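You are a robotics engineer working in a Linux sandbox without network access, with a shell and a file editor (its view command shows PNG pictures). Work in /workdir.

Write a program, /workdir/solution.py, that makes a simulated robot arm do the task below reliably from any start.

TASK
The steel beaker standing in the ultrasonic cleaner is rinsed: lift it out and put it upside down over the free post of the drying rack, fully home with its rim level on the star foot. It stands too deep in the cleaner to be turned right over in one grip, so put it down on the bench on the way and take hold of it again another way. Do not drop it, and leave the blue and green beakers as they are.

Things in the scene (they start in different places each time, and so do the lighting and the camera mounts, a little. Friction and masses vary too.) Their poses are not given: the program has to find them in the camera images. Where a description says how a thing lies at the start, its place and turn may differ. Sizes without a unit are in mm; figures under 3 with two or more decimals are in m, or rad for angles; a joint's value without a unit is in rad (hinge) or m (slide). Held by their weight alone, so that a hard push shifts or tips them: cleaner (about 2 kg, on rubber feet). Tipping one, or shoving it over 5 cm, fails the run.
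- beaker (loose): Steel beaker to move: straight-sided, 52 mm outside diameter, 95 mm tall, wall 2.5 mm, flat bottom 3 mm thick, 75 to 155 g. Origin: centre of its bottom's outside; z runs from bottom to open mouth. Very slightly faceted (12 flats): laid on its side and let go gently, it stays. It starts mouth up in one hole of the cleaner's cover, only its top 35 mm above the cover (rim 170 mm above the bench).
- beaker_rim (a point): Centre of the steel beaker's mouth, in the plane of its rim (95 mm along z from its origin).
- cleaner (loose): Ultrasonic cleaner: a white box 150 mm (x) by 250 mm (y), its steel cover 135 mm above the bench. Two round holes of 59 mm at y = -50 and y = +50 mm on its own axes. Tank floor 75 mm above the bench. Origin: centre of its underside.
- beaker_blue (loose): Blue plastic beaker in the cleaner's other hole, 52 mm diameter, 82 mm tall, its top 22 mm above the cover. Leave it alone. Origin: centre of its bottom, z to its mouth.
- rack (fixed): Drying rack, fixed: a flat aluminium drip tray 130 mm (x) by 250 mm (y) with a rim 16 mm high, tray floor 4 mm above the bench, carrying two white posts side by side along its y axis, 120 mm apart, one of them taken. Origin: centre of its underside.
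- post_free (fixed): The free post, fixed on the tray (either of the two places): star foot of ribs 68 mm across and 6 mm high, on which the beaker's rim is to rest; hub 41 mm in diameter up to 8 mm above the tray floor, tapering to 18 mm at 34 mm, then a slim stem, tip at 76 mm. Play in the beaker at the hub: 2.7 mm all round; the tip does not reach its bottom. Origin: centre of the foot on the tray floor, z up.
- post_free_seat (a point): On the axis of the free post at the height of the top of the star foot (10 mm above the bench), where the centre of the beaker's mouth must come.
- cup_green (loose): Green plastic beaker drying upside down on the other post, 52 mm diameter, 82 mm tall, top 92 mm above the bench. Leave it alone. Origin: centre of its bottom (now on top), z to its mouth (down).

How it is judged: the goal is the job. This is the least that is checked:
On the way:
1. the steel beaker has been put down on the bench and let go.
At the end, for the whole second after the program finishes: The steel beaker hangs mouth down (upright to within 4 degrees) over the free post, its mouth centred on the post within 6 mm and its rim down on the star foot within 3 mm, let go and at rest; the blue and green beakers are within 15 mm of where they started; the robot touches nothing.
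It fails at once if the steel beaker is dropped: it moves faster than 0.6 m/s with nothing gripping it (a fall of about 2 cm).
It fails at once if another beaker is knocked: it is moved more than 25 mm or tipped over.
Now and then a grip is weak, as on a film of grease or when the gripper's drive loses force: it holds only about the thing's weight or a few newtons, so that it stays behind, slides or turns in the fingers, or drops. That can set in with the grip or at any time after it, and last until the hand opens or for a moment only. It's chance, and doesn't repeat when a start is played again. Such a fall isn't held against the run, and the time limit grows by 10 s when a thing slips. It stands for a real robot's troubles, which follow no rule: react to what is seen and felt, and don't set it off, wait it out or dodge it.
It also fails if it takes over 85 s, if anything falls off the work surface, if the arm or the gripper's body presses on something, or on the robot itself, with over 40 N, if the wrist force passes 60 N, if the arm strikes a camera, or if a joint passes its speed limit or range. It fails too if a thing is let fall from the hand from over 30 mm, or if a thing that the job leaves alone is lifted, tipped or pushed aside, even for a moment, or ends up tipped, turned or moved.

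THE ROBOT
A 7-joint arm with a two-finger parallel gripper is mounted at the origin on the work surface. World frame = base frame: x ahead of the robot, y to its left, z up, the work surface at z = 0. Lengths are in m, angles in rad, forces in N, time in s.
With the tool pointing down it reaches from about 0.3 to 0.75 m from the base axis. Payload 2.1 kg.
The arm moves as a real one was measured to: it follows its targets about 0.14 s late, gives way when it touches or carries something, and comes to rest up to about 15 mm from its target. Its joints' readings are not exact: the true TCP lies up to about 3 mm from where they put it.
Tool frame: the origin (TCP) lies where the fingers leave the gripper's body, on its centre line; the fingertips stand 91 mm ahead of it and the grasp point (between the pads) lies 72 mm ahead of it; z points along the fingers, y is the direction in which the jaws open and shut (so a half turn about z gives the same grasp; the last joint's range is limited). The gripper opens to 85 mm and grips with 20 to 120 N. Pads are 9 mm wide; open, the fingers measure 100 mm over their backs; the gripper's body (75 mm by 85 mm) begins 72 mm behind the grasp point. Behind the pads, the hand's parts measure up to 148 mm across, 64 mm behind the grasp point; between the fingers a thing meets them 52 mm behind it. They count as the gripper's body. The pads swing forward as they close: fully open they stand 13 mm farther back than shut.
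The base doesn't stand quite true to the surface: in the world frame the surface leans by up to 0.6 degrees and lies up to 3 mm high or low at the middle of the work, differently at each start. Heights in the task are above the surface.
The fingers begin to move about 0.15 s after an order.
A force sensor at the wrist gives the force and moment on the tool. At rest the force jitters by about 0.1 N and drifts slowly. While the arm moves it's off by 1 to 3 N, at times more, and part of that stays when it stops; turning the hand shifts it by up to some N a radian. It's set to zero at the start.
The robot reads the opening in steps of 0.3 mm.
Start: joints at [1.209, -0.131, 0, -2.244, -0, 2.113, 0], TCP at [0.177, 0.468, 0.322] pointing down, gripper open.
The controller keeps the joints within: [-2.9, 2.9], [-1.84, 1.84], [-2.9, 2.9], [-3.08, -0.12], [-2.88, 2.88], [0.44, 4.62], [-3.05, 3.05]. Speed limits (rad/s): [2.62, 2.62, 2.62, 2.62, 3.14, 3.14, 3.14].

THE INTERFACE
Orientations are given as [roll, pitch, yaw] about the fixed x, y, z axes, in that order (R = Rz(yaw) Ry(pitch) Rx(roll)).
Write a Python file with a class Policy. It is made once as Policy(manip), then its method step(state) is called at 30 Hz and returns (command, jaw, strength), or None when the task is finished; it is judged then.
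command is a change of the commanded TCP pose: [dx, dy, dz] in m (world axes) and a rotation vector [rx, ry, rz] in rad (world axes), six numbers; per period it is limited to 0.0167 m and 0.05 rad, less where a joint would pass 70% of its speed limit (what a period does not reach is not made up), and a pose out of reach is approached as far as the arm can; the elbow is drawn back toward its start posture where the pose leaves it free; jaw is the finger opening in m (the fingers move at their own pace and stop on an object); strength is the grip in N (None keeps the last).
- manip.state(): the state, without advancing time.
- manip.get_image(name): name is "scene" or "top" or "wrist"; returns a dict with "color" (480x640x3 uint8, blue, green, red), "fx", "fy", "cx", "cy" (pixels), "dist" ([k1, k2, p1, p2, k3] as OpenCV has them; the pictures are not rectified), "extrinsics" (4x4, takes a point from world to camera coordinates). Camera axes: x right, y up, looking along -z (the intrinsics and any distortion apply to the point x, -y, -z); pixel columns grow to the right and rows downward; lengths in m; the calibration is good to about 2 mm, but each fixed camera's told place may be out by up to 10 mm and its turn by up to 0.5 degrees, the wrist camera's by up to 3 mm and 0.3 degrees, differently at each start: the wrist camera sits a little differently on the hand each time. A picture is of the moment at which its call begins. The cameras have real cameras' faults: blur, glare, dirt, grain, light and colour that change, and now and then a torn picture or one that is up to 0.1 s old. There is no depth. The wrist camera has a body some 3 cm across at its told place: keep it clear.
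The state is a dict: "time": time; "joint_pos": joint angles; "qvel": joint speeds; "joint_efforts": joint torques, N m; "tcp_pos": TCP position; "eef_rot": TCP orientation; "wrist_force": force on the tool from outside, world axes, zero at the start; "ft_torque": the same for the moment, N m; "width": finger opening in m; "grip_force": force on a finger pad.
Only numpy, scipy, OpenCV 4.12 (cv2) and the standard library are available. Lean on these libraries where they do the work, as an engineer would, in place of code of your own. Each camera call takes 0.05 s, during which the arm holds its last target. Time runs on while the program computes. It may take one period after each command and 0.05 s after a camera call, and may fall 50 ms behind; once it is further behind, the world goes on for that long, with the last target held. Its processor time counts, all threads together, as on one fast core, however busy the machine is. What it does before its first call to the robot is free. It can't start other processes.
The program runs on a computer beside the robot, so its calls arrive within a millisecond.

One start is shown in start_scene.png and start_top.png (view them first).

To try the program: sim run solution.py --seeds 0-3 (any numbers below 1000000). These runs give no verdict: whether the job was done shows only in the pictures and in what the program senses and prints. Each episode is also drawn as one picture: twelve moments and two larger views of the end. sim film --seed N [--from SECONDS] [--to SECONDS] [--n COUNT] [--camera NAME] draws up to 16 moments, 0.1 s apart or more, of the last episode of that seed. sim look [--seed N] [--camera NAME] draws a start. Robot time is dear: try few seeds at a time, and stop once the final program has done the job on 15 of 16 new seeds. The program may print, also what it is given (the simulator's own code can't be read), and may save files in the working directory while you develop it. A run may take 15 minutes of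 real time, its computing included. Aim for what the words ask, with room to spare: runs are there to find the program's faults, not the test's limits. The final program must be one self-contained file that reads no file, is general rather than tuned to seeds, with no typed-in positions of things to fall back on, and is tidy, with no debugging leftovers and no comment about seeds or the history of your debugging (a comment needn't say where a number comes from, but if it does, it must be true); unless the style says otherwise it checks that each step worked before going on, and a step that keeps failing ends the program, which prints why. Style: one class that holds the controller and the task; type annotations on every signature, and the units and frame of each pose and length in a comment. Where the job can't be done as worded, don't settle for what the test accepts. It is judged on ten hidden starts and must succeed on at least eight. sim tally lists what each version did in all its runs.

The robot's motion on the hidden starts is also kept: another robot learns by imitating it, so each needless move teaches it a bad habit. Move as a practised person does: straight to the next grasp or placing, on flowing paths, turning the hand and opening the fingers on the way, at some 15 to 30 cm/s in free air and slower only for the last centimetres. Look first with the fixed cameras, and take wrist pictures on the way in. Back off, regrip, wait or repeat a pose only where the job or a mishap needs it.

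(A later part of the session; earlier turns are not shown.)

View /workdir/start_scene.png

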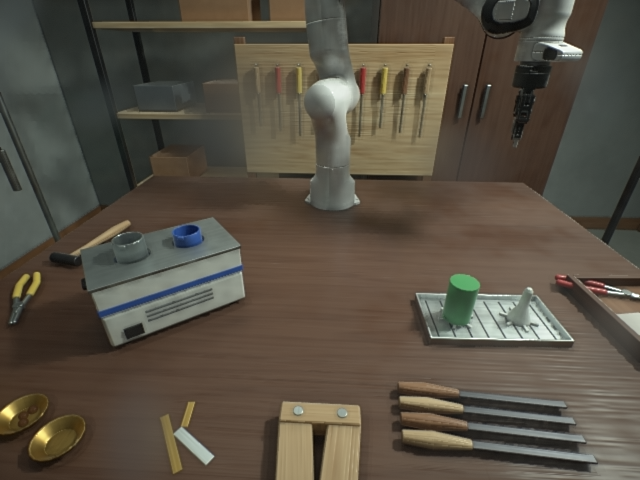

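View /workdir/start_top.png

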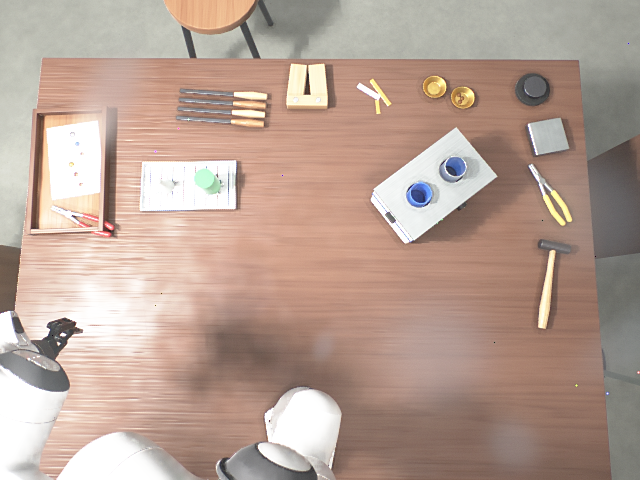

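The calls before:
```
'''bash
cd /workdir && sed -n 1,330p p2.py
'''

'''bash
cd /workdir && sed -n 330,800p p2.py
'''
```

```text
# ---------------------------------------------------------------- paths

HAND_POINTS = np.vstack([  # m, tool frame
    lattice([-0.005, 0.005], [-0.05, 0.05], [0.06, 0.087]),  # fingers
    lattice([-0.014, 0.014], [-0.07, -0.045, 0.045, 0.07], [0.035]),  # knuckles
    lattice([-0.018, 0.018], spread(0.074, 0.037), [0.008]),  # palm
    lattice(spread(0.0375, 0.0375), spread(0.0425, 0.0425), np.linspace(-0.1, 0, 5)),  # body
    lattice([-0.092, -0.06], [-0.015, 0.02], [-0.1, -0.065]),  # camera
    lattice(spread(0.07, 0.07), spread(0.07, 0.035), [-0.12, -0.18])])  # wrist
BEAKER_POINTS = np.vstack([ring(0, z, RADIUS, 12)[:, :3] for z in spread(HALF, HALF)])  # m, beaker frame


def solid_gap(beyond: Array) -> Array:
    """Signed distance (m) to a box or cylinder, from how far (m) a point lies beyond each of its bounds."""
    return np.linalg.norm(np.maximum(beyond, 0), axis=-1) + np.minimum(beyond.max(axis=-1), 0)


def time_path(path: Array, limits: Array, feel: float) -> Route:
    """Time a row of stances within a speed limit (m/s) for each, easing to a creep for the last `feel` (m)."""
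    steps = np.diff(path, axis=0) * STANCE_SCALE
    lengths = np.linalg.norm(steps, axis=1) + 1e-9
    along = np.r_[0, np.cumsum(lengths)]
    limits = np.minimum(limits, CREEP + EASING * np.maximum(along[-1] - along - feel, 0 if feel else 0.012))
    bends = np.linalg.norm(np.diff(steps / lengths[:, None], axis=0), axis=1) / lengths[1:]  # 1/m
    squares = np.r_[0, np.minimum(limits[1:-1] ** 2, 1.5 * ACCELERATION / (bends + 1e-6) + NEAR ** 2), 0]
    speeds = np.sqrt(np.min(squares + 2 * ACCELERATION * np.abs(along - along[:, None]), axis=1))
    times = np.r_[0, np.cumsum(2 * lengths / (speeds[1:] + speeds[:-1]))]
    ticks = np.arange(-3, times[-1] / PERIOD + 4) * PERIOD
    samples = Route(times, np.column_stack([path, along[-1] - along]))(np.clip(ticks, 0, times[-1]))
    return Route(ticks - ticks[0], uniform_filter1d(samples, 7, axis=0, mode="nearest"))


# ---------------------------------------------------------------- controller and task

class Policy:
    """Steers the arm through the job. A step that goes wrong raises RuntimeError."""

    def __init__(self, manip: Any) -> None:
        cv2.setNumThreads(1)
        self.manip = manip
        self._sense(manip.state())
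        self.aim = np.r_[self.pinch, self.state["eef_rot"][2], 0.0]  # stance wanted now
        self.lagging = np.tile(self.aim, (4, 1))  # the last aim sent, and the same after each lag
        self.commanded = self.tool.copy()  # the robot's own target pose, world
        self.error = np.zeros(6)  # pose error at the pinch point (m, rad; world)
        self.trim = np.zeros(6)  # its integral's share of the command (m, rad; world)
        self.sliding = np.zeros(7)  # sense (-1..1) in which each joint last moved
        self.idle_force = np.zeros(3)  # wrist reading without contact (N, world)
        self.correction = np.zeros(5)  # change of the current route's goal stance
        self.sent_at = self.state["time"]  # s
        self.jaw = OPEN  # m
        self.cleaner, self.rack, self.beaker = np.eye(4), np.eye(4), np.eye(4)  # world poses, at rest
        self.hold: Array | None = None  # None while the hand is empty
        self.start_views: dict[str, View] = {}  # the fixed cameras' first views
        self.rested = False  # whether the beaker has been put down on the bench
        self.ends_known = True  # False once it has been loose and may have turned end for end
        self.task = self._run()

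    def step(self, state: dict[str, Any]) -> tuple[Array, float, float] | None:
        """Advance one period: TCP change (m, rad; world), jaw opening (m) and grip (N)."""
        self._sense(state)
        try:
            next(self.task)
        except StopIteration:
            return None
        return self._servo(), self.jaw, GRIP

    # ------------------------------------------------------------ the task

    def _run(self) -> Steps:
        """Take the beaker and put it down, each time nearer to the goal, until it is on the post."""
        if not any(self._survey() for _ in range(4)):
            print("Giving up: the fixed cameras do not show the cleaner and the rack.")
            return
        mishaps, lost = 0, False
        while mishaps <= MAX_MISHAPS and self.state["time"] < TIME_LIMIT:
            try:
                if lost:
                    yield from self._recover()
                    lost = False
                else:
                    yield from self._pick()
                    yield from self._place()
                if self._is_home():
                    aside, above, lean = self._miss()
                    print(f"Done: the rim is seen {1000 * aside:.1f} mm off the post's axis and "
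                          f"{1000 * above:.1f} mm above the foot, leaning {np.degrees(lean):.1f} degrees.")
                    return
            except RuntimeError as mishap:
                print(f"Mishap at {self.state['time']:.1f} s: {mishap}.")
                mishaps, lost = mishaps + 1, True
        print("Giving up:", "too many mishaps." if mishaps > MAX_MISHAPS else "out of time.")

    def _survey(self) -> bool:
        """Find the cleaner and the rack with the fixed cameras; say whether both were seen."""
        top, scene = views = [make_view(self.manip.get_image(name)) for name in ("top", "scene")]
        self.start_views = {"top": top, "scene": scene}
        top.holders, scene.holders, poses = [], [], []  # world poses by each camera, and by both
        for outline, channel, mark in ((cleaner_outline, 0, BLUE_TOP - 0.007 * UP),
                                       (rack_outline, 1, GREEN_TOP - 0.03 * UP)):
            found = find_holder(views, outline, channel, mark)
            if best(found)[0] <= SURE_AFAR:
                return False
            poses.append(median_pose([pose for score, pose in found if score > 0.55 * best(found)[0]]))
            for view, (score, pose) in zip(views, found):
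                view.holders.append(pose if score > SEEN else poses[-1])
        self.cleaner, self.rack = poses
        self.beaker = self.cleaner @ make_pose(STEEL_CENTRE)
        return True

    def _pick(self) -> Steps:
        """Go to the beaker, correcting the aim from wrist pictures on the way, and grip it."""
        goal, along = self._choose_grasp()
        axis = self.beaker[:3, 2]
        far = np.linalg.norm(goal[:3] - self.aim[:3]) > 0.12
        entry = -0.035 * tool_pose(goal)[:3, 2] if far else 0.012 * UP
        route = self._route(goal, 0.004 * UP * (self.aim[2] < goal[2] + 0.015), entry)
        sunk, cleaners, beakers, needed = self._is_sunk(), [], [], SEEN
        for left, view in self._follow(route, (0.012, 0.26), 0.15):
            if view is not None:
                score, pose = self._sight_sunk(view, cleaners) if sunk else fit_resting(view, self.beaker)
                if score > needed:
                    beakers.append(pose)
                    self.beaker, needed = median_pose(beakers), max(needed, 0.7 * score)
                    self.correction[:3] = apply(self.beaker, along * UP) - goal[:3]
                    self.correction[3] = is_lying(axis) * wrap(bearing(self.beaker[:3, 2]) - bearing(axis))
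            if left < 0.012 and not beakers and not self._confirm():
                raise RuntimeError("the wrist camera does not see the beaker where it should be")
            yield
        yield from self._arrive()
        yield from self._work_jaw(0.0)
        self.hold = hold_of(np.linalg.inv(self.tool) @ self.beaker) * [1, 0, 1, 1]
        self._check_grip()

    def _place(self) -> Steps:
        """Carry the beaker to the best place that its hold allows, and let go."""
        for attempt in range(6):
            insecure = attempt > 1 or (attempt == 1 and self.state["grip_force"] < 0.6 * GRIP)
            lean, hang = self._choose_lean(insecure)
            if (yield from self._carry(lean, hang)):
                break
        else:
            raise RuntimeError("the beaker could not be put down in six tries")
        self.beaker, self.hold = self.tool @ hold_pose(self.hold), None
        yield from self._work_jaw(OPEN)
        if hang:
            yield from self._withdraw()
            if not any(self._confirm() and self._is_home() for _ in range(3)):
                raise RuntimeError("the beaker is not home on the post")
        else:
            centre, axis = self.beaker[:3, 3], self.beaker[:3, 2]
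            centre[2] = np.clip(centre[2], rest_height(axis) - 0.005, rest_height(axis) + 0.005)
            self.beaker = beaker_pose(centre, axis * ([1, 1, 0] if is_lying(axis) else UP))
            self.rested = True

    def _carry(self, lean: float, hang: bool) -> Steps:
        """Bring the beaker, leaning by `lean` (rad), down on the post or the bench.

        Returns True once it rests there and False if the move must be planned anew.
        """
        centre, yaw = self._choose_seat() if hang else self._choose_spot(lean)
        goal = self._stance_for(centre - OVERTRAVEL * UP, yaw, lean)
        entry = OVERTRAVEL + (POST_TIP[2] - SEAT[2] + 0.018 if hang else 0.015)  # m straight down
        feel = OVERTRAVEL + 0.006  # m before the route's end from where contact is expected
        route = self._route(goal, self._lift_needed() * UP, entry * UP, feel)
        holds, doubts, seats = [], 0, []
        for left, view in self._follow(route, (feel + 0.004, np.inf), 0.2):
            self._check_grip()
            if view is not None:
                score, hold = fit_held(view, self.hold)
                hold[3] = self.hold[3] + wrap(hold[3] - self.hold[3])
                if score > SEEN:
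                    shifted = np.linalg.norm((hold - self.hold) * [1, 0, 1, HALF]) > 0.01
                    doubts = doubts + 1 if shifted else 0
                    if doubts > 1:
                        print(f"The beaker has shifted in the fingers at {self.state['time']:.1f} s.")
                        self.hold = hold
                        return False
                    if not shifted:
                        holds.append(hold)
                        self.hold = np.median(holds[-3:], axis=0)
                if hang and left < entry + 0.25:
                    self._sight_post(view, seats)
                    centre = apply(self.rack, SEAT + HALF * UP)
                if left < entry + 0.25 and route(0)[5] - left > 0.07:
                    self.correction = self._stance_for(centre - OVERTRAVEL * UP, yaw, lean) - goal
            if left < entry and self._contact()[2] > (TOUCH if left < feel else 2.5 * TOUCH):
                break
            yield
        gap = yield from self._press(centre[2], hang)
        if hang and gap > 0.05 and not self.ends_known:
            print("The beaker met the tip of the post: it must be the wrong way up.")
            self.hold[3] = wrap(self.hold[3] + np.pi)
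        return gap < (0.005 if hang else 0.015)

    def _press(self, height: float, seat: bool) -> Steps:
        """Press the beaker down lightly, giving way sideways, until it bears on its support.

        `height` is where its centre should then be (m, world); to `seat` it, the pressing
        goes on while the hub's taper guides it there. Returns how far (m) above that it is.
        """
        self.aim[2] = self.pinch[2] - 0.001
        for _ in range(45):
            yield
            self._check_grip()
            force, gap = self._contact(), apply(self.tool, self.hold[:3])[2] - height
            on_taper = seat and 0.002 < gap < 0.05
            if gap < -(0.006 if seat else 0.012) or (force[2] > TOUCH / 2 and not on_taper):
                break
            self.aim[:2] += 0.003 * PERIOD * (force[:2] - np.clip(force[:2], -1.5, 1.5))
            self.aim[2] += 0.003 * PERIOD * (force[2] - 2 * TOUCH)
        return gap

    def _withdraw(self) -> Steps:
        """Draw the open hand back, clear of the beaker."""
        yield from self._travel(self.aim + np.r_[0.025 * UP - 0.04 * self.tool[:3, 2], 0, 0], 0.0)

    def _recover(self) -> Steps:
        """After a mishap, get the hand empty and find out where the beaker is."""
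        self.aim[:3] = self.lagging[1, :3]
        if self.hold is not None and HOLDING[0] < self.state["width"] < HOLDING[1]:
            yield from self._place()
            return
        self.hold, self.ends_known = None, False
        yield from self._work_jaw(OPEN)
        if self._confirm():
            return
        lost_at = self.pinch
        for side, needed in ((0.0, 0.45), (-0.7, 0.4), (0.5, 0.3)):  # rad about the base; score
            toward = bearing(lost_at) + 0.27 + side * np.sign(lost_at[1])
            spot = turn(toward * UP) @ [np.clip(np.hypot(*lost_at[:2]), 0.42, 0.6), 0, 0.29]
            yield from self._travel(np.r_[spot, toward + 1.45, 0.45], 0.03 * (side == 0))
            for guess in (self.cleaner @ make_pose(STEEL_CENTRE),
                          beaker_pose(apply(self.rack, SEAT + HALF * UP), -UP)):
                self.beaker = guess
                if self._confirm():
                    return
            score, self.beaker = find_loose([self._wrist_view(), *self._changes()], self.cleaner)
            if score > needed and (yield from self._inspect()):
                return
        raise RuntimeError("the beaker is nowhere to be seen")

    def _inspect(self) -> Steps:
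        """Look closely at one end of the beaker to tell mouth from bottom; say whether it was there."""
        centre, axis = self.beaker[:3, 3], self.beaker[:3, 2]
        usual = bearing(centre) + 0.5
        if not is_lying(axis):
            stances = [np.r_[centre + height * UP, usual + 1.0, 0.1] for height in (0.12, 0.2)]
        else:
            yaw = usual + wrap(2 * (bearing(axis) - usual)) / 2
            stances = [np.r_[centre + turn(yaw * UP) @ [ahead, 0, height], yaw, tilt]
                       for ahead, height, tilt in ((-0.06, 0.09, -0.5), (0.15, 0.07, 0.7), (-0.1, 0.17, -0.4),
                                                   (0.2, 0.17, 0.6), (-0.08, 0.17, 0.0), (0.2, 0.17, 0.3))]
        yield from self._travel(stances[self._first_workable(stances, 0.02)], 0.0)
        view = self._wrist_view()
        score, pose = fit_resting(view, self.beaker, 0.1)
        mouth_faces_camera = (view.eye - pose[:3, 3]) @ pose[:3, 2] > 0
        sense = 1 if mouth_faces_camera == shows_mouth(view, pose) else -1
        self.beaker = beaker_pose(pose[:3, 3], sense * pose[:3, 2])
        return score > SURE

    # ------------------------------------------------------------ checks

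    def _check_grip(self) -> None:
        """Raise unless the jaws stand a beaker's width apart."""
        if not HOLDING[0] < self.state["width"] < HOLDING[1]:
            raise RuntimeError(f"the beaker is not in the fingers ({1000 * self.state['width']:.0f} mm apart)")

    def _confirm(self) -> bool:
        """Whether the wrist camera sees the beaker about where it is believed to be; updates its pose."""
        for _ in range(2):
            view = self._wrist_view()
            if self._is_sunk():
                _, cleaner = fit_holder(view, cleaner_outline, self.cleaner)
                score, pose = fit_sunk(view, cleaner)
                there = score > SEEN and not hole_is_bare(view, cleaner)
            else:
                green = apply(self.rack, GREEN_TOP - HALF * UP)
                if np.linalg.norm(view.eye - green) < np.linalg.norm(view.eye - self.beaker[:3, 3]):
                    hide(view, green + 1.06 * BEAKER_POINTS)
                score, pose = fit_resting(view, self.beaker, 0.03)
                there = score > SURE
            if there:
                self.beaker = pose
                return True
        return False

    def _is_sunk(self) -> bool:
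        """Whether the beaker was last seen standing in its hole in the cleaner."""
        miss = self.beaker[:3, 3] - apply(self.cleaner, STEEL_CENTRE)
        return bool(np.linalg.norm(miss) < 0.02 and self.beaker[2, 2] > 0.9)

    def _miss(self) -> tuple[float, float, float]:
        """How far (m) beside and above the seat the rim's centre was last seen, and its lean (rad)."""
        offset = apply(self.beaker, HALF * UP) - apply(self.rack, SEAT)
        return np.hypot(*offset[:2]), offset[2], np.arccos(np.clip(-self.beaker[2, 2], -1, 1))

    def _is_home(self) -> bool:
        """Whether the beaker was last seen mouth down on the seat."""
        return bool(np.all(np.less(self._miss(), (0.006, 0.003, 0.06))))

    # ------------------------------------------------------------ pictures

    def _wrist_view(self) -> View:
        """A wrist picture with the gripper blanked out; `tool` is the tool's world pose at the time."""
        self._sense(self.manip.state())
        view = make_view(self.manip.get_image("wrist"))
        view.tool = self.tool
        for part in hand_parts(self.state["width"]):
            hide(view, apply(self.tool, part))
        return view

    def _sight_sunk(self, view: View, cleaners: list[Array]) -> tuple[float, Array]:
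        """Score and world pose of the beaker in the cleaner, whose world pose is added to `cleaners`."""
        score, cleaner = fit_holder(view, cleaner_outline, self.cleaner)
        if score < SEEN or hole_is_bare(view, cleaner):
            return 0.0, self.beaker
        cleaners.append(cleaner)
        self.cleaner = median_pose(cleaners)
        rim_score, pose = fit_sunk(view, cleaner)
        return score, pose if rim_score > SEEN else cleaner @ make_pose(STEEL_CENTRE)

    def _sight_post(self, view: View, seats: list[Array]) -> None:
        """Add the seat's world pose in a wrist view to `seats` and update the rack's pose."""
        hide(view, apply(view.tool @ hold_pose(self.hold), 1.06 * BEAKER_POINTS))
        score, seat = fit_holder(view, post_outline, self.rack @ make_pose(SEAT))
        if score > SEEN:
            seats.append(seat)
            self.rack = median_pose(seats) @ make_pose(-SEAT)
```

```text

    def _changes(self) -> list[View]:
        """The fixed cameras' views without the arm and without the edges that were there at the start."""
        links, views = link_poses(self.state["joint_pos"]), []
        bulk = 0.07 * lattice([-1, 1], [-1, 1], [-1, 1])  # m around each joint
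        for name, start in self.start_views.items():
            view = make_view(self.manip.get_image(name))
            view.edges -= 0.7 * start.edges
            offset = np.mean(np.subtract(start.holders, [self.cleaner, self.rack])[:, :3, 3], axis=0)
            view.matrix = view.matrix @ make_pose(offset)
            for a, b in zip(links[:-1, :3, 3], links[1:, :3, 3]):
                hide(view, np.vstack([a + bulk, b + bulk]))
            hide(view, apply(self.tool, HAND_POINTS))
            views.append(view)
        return views

    # ------------------------------------------------------------ planning

    def _choose_grasp(self) -> tuple[Array, float]:
        """A stance for gripping the beaker, and how far (m) from its centre toward the mouth that is."""
        centre, axis = self.beaker[:3, 3], self.beaker[:3, 2]
        toward, sides = bearing(centre), (0, 0.35, -0.35, 0.7, -0.7, 1.1, -1.1, -1.6, 1.6)
        if self._is_sunk():
            options = [(BY_RIM, toward + 2.1 + side, SLANT) for side in sides]
        elif is_lying(axis):  # by the closed end if possible, else from above to lay it down afresh
            yaw = toward + 1.0 + wrap(bearing(-axis) - toward - 1.0)
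            either = toward + wrap(2 * (yaw - toward)) / 2
            options = [(BY_BOTTOM, yaw, tilt + np.arcsin(axis[2])) for tilt in (SLANT, 0.85 * SLANT)]
            options += [(along, either, tilt) for tilt in (0, -0.4, 0.4) for along in (0, 0.03, -0.03)]
        elif axis[2] > 0:
            options = [(-BY_BOTTOM, toward + 1.6 + side, tilt) for tilt in (SLANT, 0) for side in sides]
        else:
            options = [(BY_BOTTOM, toward + 0.8 + side, tilt) for tilt in (-SLANT, 0) for side in sides]
        stances = [np.r_[centre + along * axis, yaw, tilt] for along, yaw, tilt in options]
        index = self._first_workable(stances, 0.004)
        return stances[index], options[index][0]

    def _choose_lean(self, insecure: bool) -> tuple[float, bool]:
        """The lean (rad) at which to put the held beaker down, and whether that is on the post.

        From an `insecure` hold it is set down much as it hangs, to be gripped afresh.
        """
        angle, pose = wrap(self.hold[3]), self.tool @ hold_pose(self.hold)
        leans = [lean for lean in (np.pi, -np.pi / 2, np.pi / 2, 0.0) if abs(wrap(lean - angle)) < MAX_TILT]
        at_post = np.linalg.norm((pose[:3, 3] - apply(self.rack, SEAT))[:2]) < 0.03
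        if self.rested and leans[0] == np.pi and (at_post or not insecure):
            return np.pi, True
        if insecure:
            turns = [abs(wrap(lean - angle - self.aim[4])) + 0.6 * abs(np.sin(lean)) for lean in leans]
            return leans[int(np.argmin(turns))], False
        return leans[int(np.argmax(np.abs(np.sin(leans))))], False

    def _choose_seat(self) -> tuple[Array, float]:
        """Where the beaker's centre comes on the post (m, world), and the hand's yaw there (rad)."""
        centre = apply(self.rack, SEAT + HALF * UP)
        yaws = bearing(centre) + 0.8 + np.array([0, -0.3, 0.3, -0.6, 0.6, -0.9, 0.9, 1.2, 1.5, -1.3])
        return centre, yaws[self._first_workable([self._stance_for(centre, yaw, np.pi) for yaw in yaws], 0.016)]

    def _choose_spot(self, lean: float) -> tuple[Array, float]:
        """A place on the way with room to grip again: the beaker's centre (m, world) and the yaw (rad)."""
        axis = swing(0, lean)[:, 2]
        spots = lattice(np.arange(0.34, 0.65, 0.02), spread(0.24, 0.02), [rest_height(axis)])
        ends = (self.pinch, apply(self.rack, SEAT))
        detour = sum(np.linalg.norm((spots - end)[:, :2], axis=1) ** 2 for end in ends)
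        awkward = np.maximum(np.abs(np.linalg.norm(spots, axis=1) - 0.52) - 0.08, 0)
        spots = spots[np.argsort(detour + awkward)]
        if self.pinch[2] < 0.12:  # already low: straight down if there is room
            spots = np.vstack([np.r_[apply(self.tool, self.hold[:3])[:2], rest_height(axis)], spots])
        for spot in spots[self._gaps(spots)[1:].min(axis=0) > 0.07]:
            yaw = bearing(spot) + 1.1
            lying = make_pose(spot, swing(yaw, -np.pi / 2))
            down = self._stance_for(spot, yaw - np.pi * (axis[0] > 0.5), lean)
            again = np.r_[apply(lying, BY_BOTTOM * UP), yaw, SLANT]
            points = np.vstack([apply(tool_pose(down), HAND_POINTS), apply(tool_pose(again), HAND_POINTS),
                                apply(lying, BEAKER_POINTS)])
            if self._gaps(points)[1:].min() > 0.035 and self._reachable(down) and self._reachable(again):
                return spot, down[3]
        raise RuntimeError("there is no room on the bench")

    def _stance_for(self, centre: Array, yaw: float, lean: float) -> Array:
        """The stance of this yaw that has the held beaker at `centre` (m, world) and `lean` (rad)."""
        stance = np.r_[centre, yaw, wrap(lean - self.hold[3])]
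        stance[:3] += centre - apply(tool_pose(stance), self.hold[:3])
        return stance

    def _lift_needed(self) -> float:
        """How far (m) the held beaker must rise straight up to be free of the hole or the post."""
        pose = self.tool @ hold_pose(self.hold)
        lowest = apply(pose, BEAKER_POINTS)[:, 2].min()
        tops = (apply(self.cleaner, [*STEEL_CENTRE[:2], CLEANER_SIZE[2]]), apply(self.rack, POST_TIP))
        return 0.008 + max([0.0] + [top[2] - lowest for top in tops if np.hypot(*(top - pose[:3, 3])[:2]) < 0.03])

    def _first_workable(self, stances: Sequence[Array], margin: float) -> int:
        """Index of the first stance in reach that clears the fixtures, by `margin` (m) if any does."""
        gaps = [self._gaps(apply(tool_pose(stance), HAND_POINTS))[1:].min() for stance in stances]
        for least in (margin, margin / 2, 0.0):
            for index, stance in enumerate(stances):
                if gaps[index] > least and self._reachable(stance):
                    return index
        raise RuntimeError("the hand cannot get to where it is needed")

    def _reachable(self, stance: Array) -> bool:
        """Whether the arm can move to a stance and keep its joints off their limits there."""
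        joints = self._joints_along(np.vstack([np.linspace(self.aim, stance, 10), stance]))[-1]
        miss = difference(tool_pose(stance), link_poses(joints)[-1])
        return bool(np.linalg.norm(miss) < 0.01 and np.minimum(joints - JOINT_LOW, JOINT_HIGH - joints).min() > 0.2)

    def _joints_along(self, stances: Array) -> Array:
        """Roughly the joint angles (rad) that the arm takes on its way through a row of stances."""
        joints = [np.array(self.state["joint_pos"])]
        for stance in stances:
            guess = joints[-1] * [1, 1, 0.9, 1, 1, 1, 1]  # the robot draws its elbow back upright
            miss = difference(tool_pose(stance), link_poses(guess)[-1])
            joints.append(guess + np.clip(np.linalg.pinv(jacobian(guess), 0.01) @ miss, -0.8, 0.8))
        return np.array(joints[1:])

    def _gaps(self, points: Array, beaker: Array | None = None) -> Array:
        """Distances (m) of world points from the bench, each fixture and a beaker at a world pose."""
        gaps = [points[..., 2]]
        for pose, size in ((self.cleaner, CLEANER_SIZE), (self.rack, TRAY_SIZE)):
            gaps.append(solid_gap(np.abs(apply(np.linalg.inv(pose), points)) - size))
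        cylinders = [(pose @ make_pose(top * [1, 1, 0]), radius, top[2]) for pose, top, radius in (
            (self.cleaner, BLUE_TOP, RADIUS), (self.rack, GREEN_TOP, RADIUS), (self.rack, POST_TIP, 0.012))]
        for pose, radius, half in cylinders + ([] if beaker is None else [(beaker, RADIUS, HALF)]):
            x, y, z = np.moveaxis(apply(np.linalg.inv(pose), points), -1, 0)
            gaps.append(solid_gap(np.stack([np.hypot(x, y) - radius, np.abs(z) - half], axis=-1)))
        return np.array(gaps)

    def _route(self, goal: Array, leave: Array, entry: Array, feel: float = 0.0) -> Route:
        """One flowing move to a stance: straight out, the lowest clear arch, and straight in.

        `leave` and `entry` (m, world) lead from the start and from the goal to the ends of
        the arch. The last `feel` (m) is taken at a creep.
        """
        first, last = self.aim + np.r_[leave, 0, 0], goal + np.r_[entry, 0, 0]
        handle = np.clip(0.2 * np.linalg.norm((last - first)[:3]), 0.015, 0.08)
        out, back = (handle * np.r_[way, 0, 0] / (np.linalg.norm(way) + 1e-9) for way in (leave, entry))
        carrying = self.hold is not None
        body = np.vstack([HAND_POINTS, apply(hold_pose(self.hold), BEAKER_POINTS)]) if carrying else HAND_POINTS
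        arches = []
        for rises in ((0, 0), (0.04, 0), (0, 0.05), (0.04, 0.05), (0.02, 0.11), (0.1, 0.04),
                      (0.07, 0.12), (0.04, 0.19), (0.18, 0.08), (0.2, 0.2)):
            controls = np.array([first, first + out, last + back, last])
            controls[1:3, 2] += rises
            arch = BPoly(controls[:, None], [0, 1])(np.linspace(0, 1, 61))
            swept = np.array([apply(tool_pose(stance), body) for stance in arch[::4]])
            gaps = self._gaps(swept, None if carrying else self.beaker).min(axis=2)
            # Near its ends the arch cannot have more room than the ends themselves have.
            ends = [gaps[:, [k]] - 0.004 + 0.1 * np.linalg.norm((arch[::4] - arch[k])[:, :3], axis=1)
                    for k in (0, -1)]
            arches.append((float(np.min(gaps - np.minimum(0.022, np.minimum(*ends)))), arch))
            if arches[-1][0] >= 0:
                break
        arch, lengths = best(arches)[1], np.linalg.norm([leave, entry], axis=1)
        way_out = np.linspace(self.aim, first, round(lengths[0] / 0.002), endpoint=False)
        way_in = np.linspace(goal, last, round(lengths[1] / 0.002), endpoint=False)[::-1]
        strides = [difference(tool_pose(b), tool_pose(a)) for a, b in zip(arch[:-1:3], arch[1::3])]
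        joint_steps = [np.linalg.pinv(jacobian(joints)) @ stride
                       for joints, stride in zip(self._joints_along(arch[:-1:3]), strides)]
        speeds = (np.linalg.norm(np.diff(arch, axis=0)[::3] * STANCE_SCALE, axis=1)
                  / (np.max(np.abs(joint_steps) / (0.45 * JOINT_SPEED), axis=1) + 1e-9))
        speeds = np.interp(np.arange(61), np.arange(0, 60, 3), np.clip(speeds, 2 * CREEP, CRUISE))
        limits = np.r_[np.full(len(way_out), 1.4 * NEAR), speeds, np.full(len(way_in), NEAR)]
        return time_path(np.vstack([way_out, arch, way_in]), limits, feel)

    # ------------------------------------------------------------ motion

    def _follow(self, route: Route, window: tuple[float, float] = (0.0, 0.0),
                interval: float = 0.0) -> Iterator[tuple[float, View | None]]:
        """Lead the aim along a route, blending in `self.correction`.

        Yields each period the path still to go (m) and, while that lies within `window` (m),
        wrist views at least `interval` (s) apart. The time that a picture takes is made up
        half before it and half after it, so that the arm keeps its pace.
        """
        self.correction, blend = np.zeros(5), np.zeros((2, 5))
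        clock, shot_at, shoot = 0.0, -np.inf, False
        while True:
            announce = not shoot and window[0] < route(clock)[5] < window[1] and clock - shot_at > interval
            clock = min(clock + PERIOD + SHUTTER / 2 * (announce or shoot), route.x[-1])
            blend += 0.3 * ([self.correction, blend[0]] - blend)
            self.aim = route(clock)[:5] + blend[1]
            if np.linalg.norm(self._contact()) > BUMP and clock > 0.5:
                raise RuntimeError("the hand ran into something")
            if route(clock)[5] > 0.02:
                self.idle_force += np.clip(0.1 * self._contact(), -0.15, 0.15)
            shot_at = clock if shoot else shot_at
            yield route(clock)[5], self._wrist_view() if shoot else None
            shoot = announce
            if route(clock)[5] < 0.0003 and np.linalg.norm((self.correction - blend[1]) * STANCE_SCALE) < 0.0005:
                return

    def _travel(self, goal: Array, rise: float) -> Steps:
        """Move the empty hand to a stance, first going straight up by `rise` (m)."""
        for _ in self._follow(self._route(goal, rise * UP, np.zeros(3))):
            yield
        yield from self._arrive()

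    def _arrive(self) -> Steps:
        """Let the arm catch up with the aim."""
        for _ in range(15):
            if np.linalg.norm(self.pinch - self.aim[:3]) < 0.004:
                return
            yield

    def _work_jaw(self, opening: float) -> Steps:
        """Order a jaw opening (m) and wait until the fingers have gripped or are clear."""
        self.jaw, widths = opening, []
        for _ in range(40):
            yield
            widths.append(self.state["width"])
            stopped = len(widths) > 3 and widths[-1] < 0.07 and np.ptp(widths[-3:]) < 0.0007
            if widths[-1] > 0.065 if opening == OPEN else stopped:
                return

    def _sense(self, state: dict[str, Any]) -> None:
        """Take in a state: `tool` is the tool's pose and `pinch` the pinch point (m), both in the world."""
        self.state = state
        self.tool = make_pose(state["tcp_pos"], Rotation.from_euler("xyz", state["eef_rot"]).as_matrix())
        self.pinch = apply(self.tool, PINCH * UP)

    def _contact(self) -> Array:
        """Force (N, world) of whatever touches the hand or the held beaker."""
        return self.state["wrist_force"] - self.idle_force

    def _servo(self) -> Array:
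        """The TCP change (m, rad; world) that keeps the soft, sticking arm on the aim, one lag behind."""
        self._sense(self.manip.state())
        elapsed, self.sent_at = max(self.state["time"] - self.sent_at, PERIOD), self.state["time"]
        for k in (1, 2, 3):
            self.lagging[k] += (1 - np.exp(-elapsed / LAG)) * (self.lagging[k - 1] - self.lagging[k])
        stride = difference(tool_pose(self.aim), tool_pose(self.lagging[0]))
        self.lagging[0] = self.aim

        to_pinch = make_pose(PINCH * UP)
        error = difference(tool_pose(self.lagging[3]) @ to_pinch, self.tool @ to_pinch)
        bound, force = np.repeat([0.005, 0.02], 3), self._contact()
        self.trim += GAIN_I * PERIOD * np.clip(error, -bound, bound)
        self.trim[:3] += 0.004 * PERIOD * (force - np.clip(force, -5, 5))  # gives way to over 5 N
        push = self.trim + GAIN_P * error + GAIN_D * (error - self.error) / elapsed
        self.error = error

        to_tool = jacobian(self.state["joint_pos"] + 3 * LAG * self.state["qvel"])  # where the target is
        to_joints = np.linalg.pinv(to_tool)
        self.sliding = np.clip(self.sliding + np.clip(to_joints @ stride / 0.003, -0.3, 0.3), -1, 1)
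        stiffness = JOINT_STIFFNESS + to_tool.T @ TOOL_STIFFNESS @ to_tool
        friction = to_tool @ np.linalg.solve(stiffness, JOINT_FRICTION * self.sliding)

        target = moved(moved(tool_pose(self.aim) @ to_pinch, push) @ np.linalg.inv(to_pinch), friction)
        command = difference(target, self.commanded)
        command /= max(1.0, np.linalg.norm(command[:3]) / 0.0166, np.linalg.norm(command[3:]) / 0.0499,
                       np.max(np.abs(to_joints @ command) / (0.65 * PERIOD * JOINT_SPEED)))
        self.commanded = moved(self.commanded, command)
        return command
```

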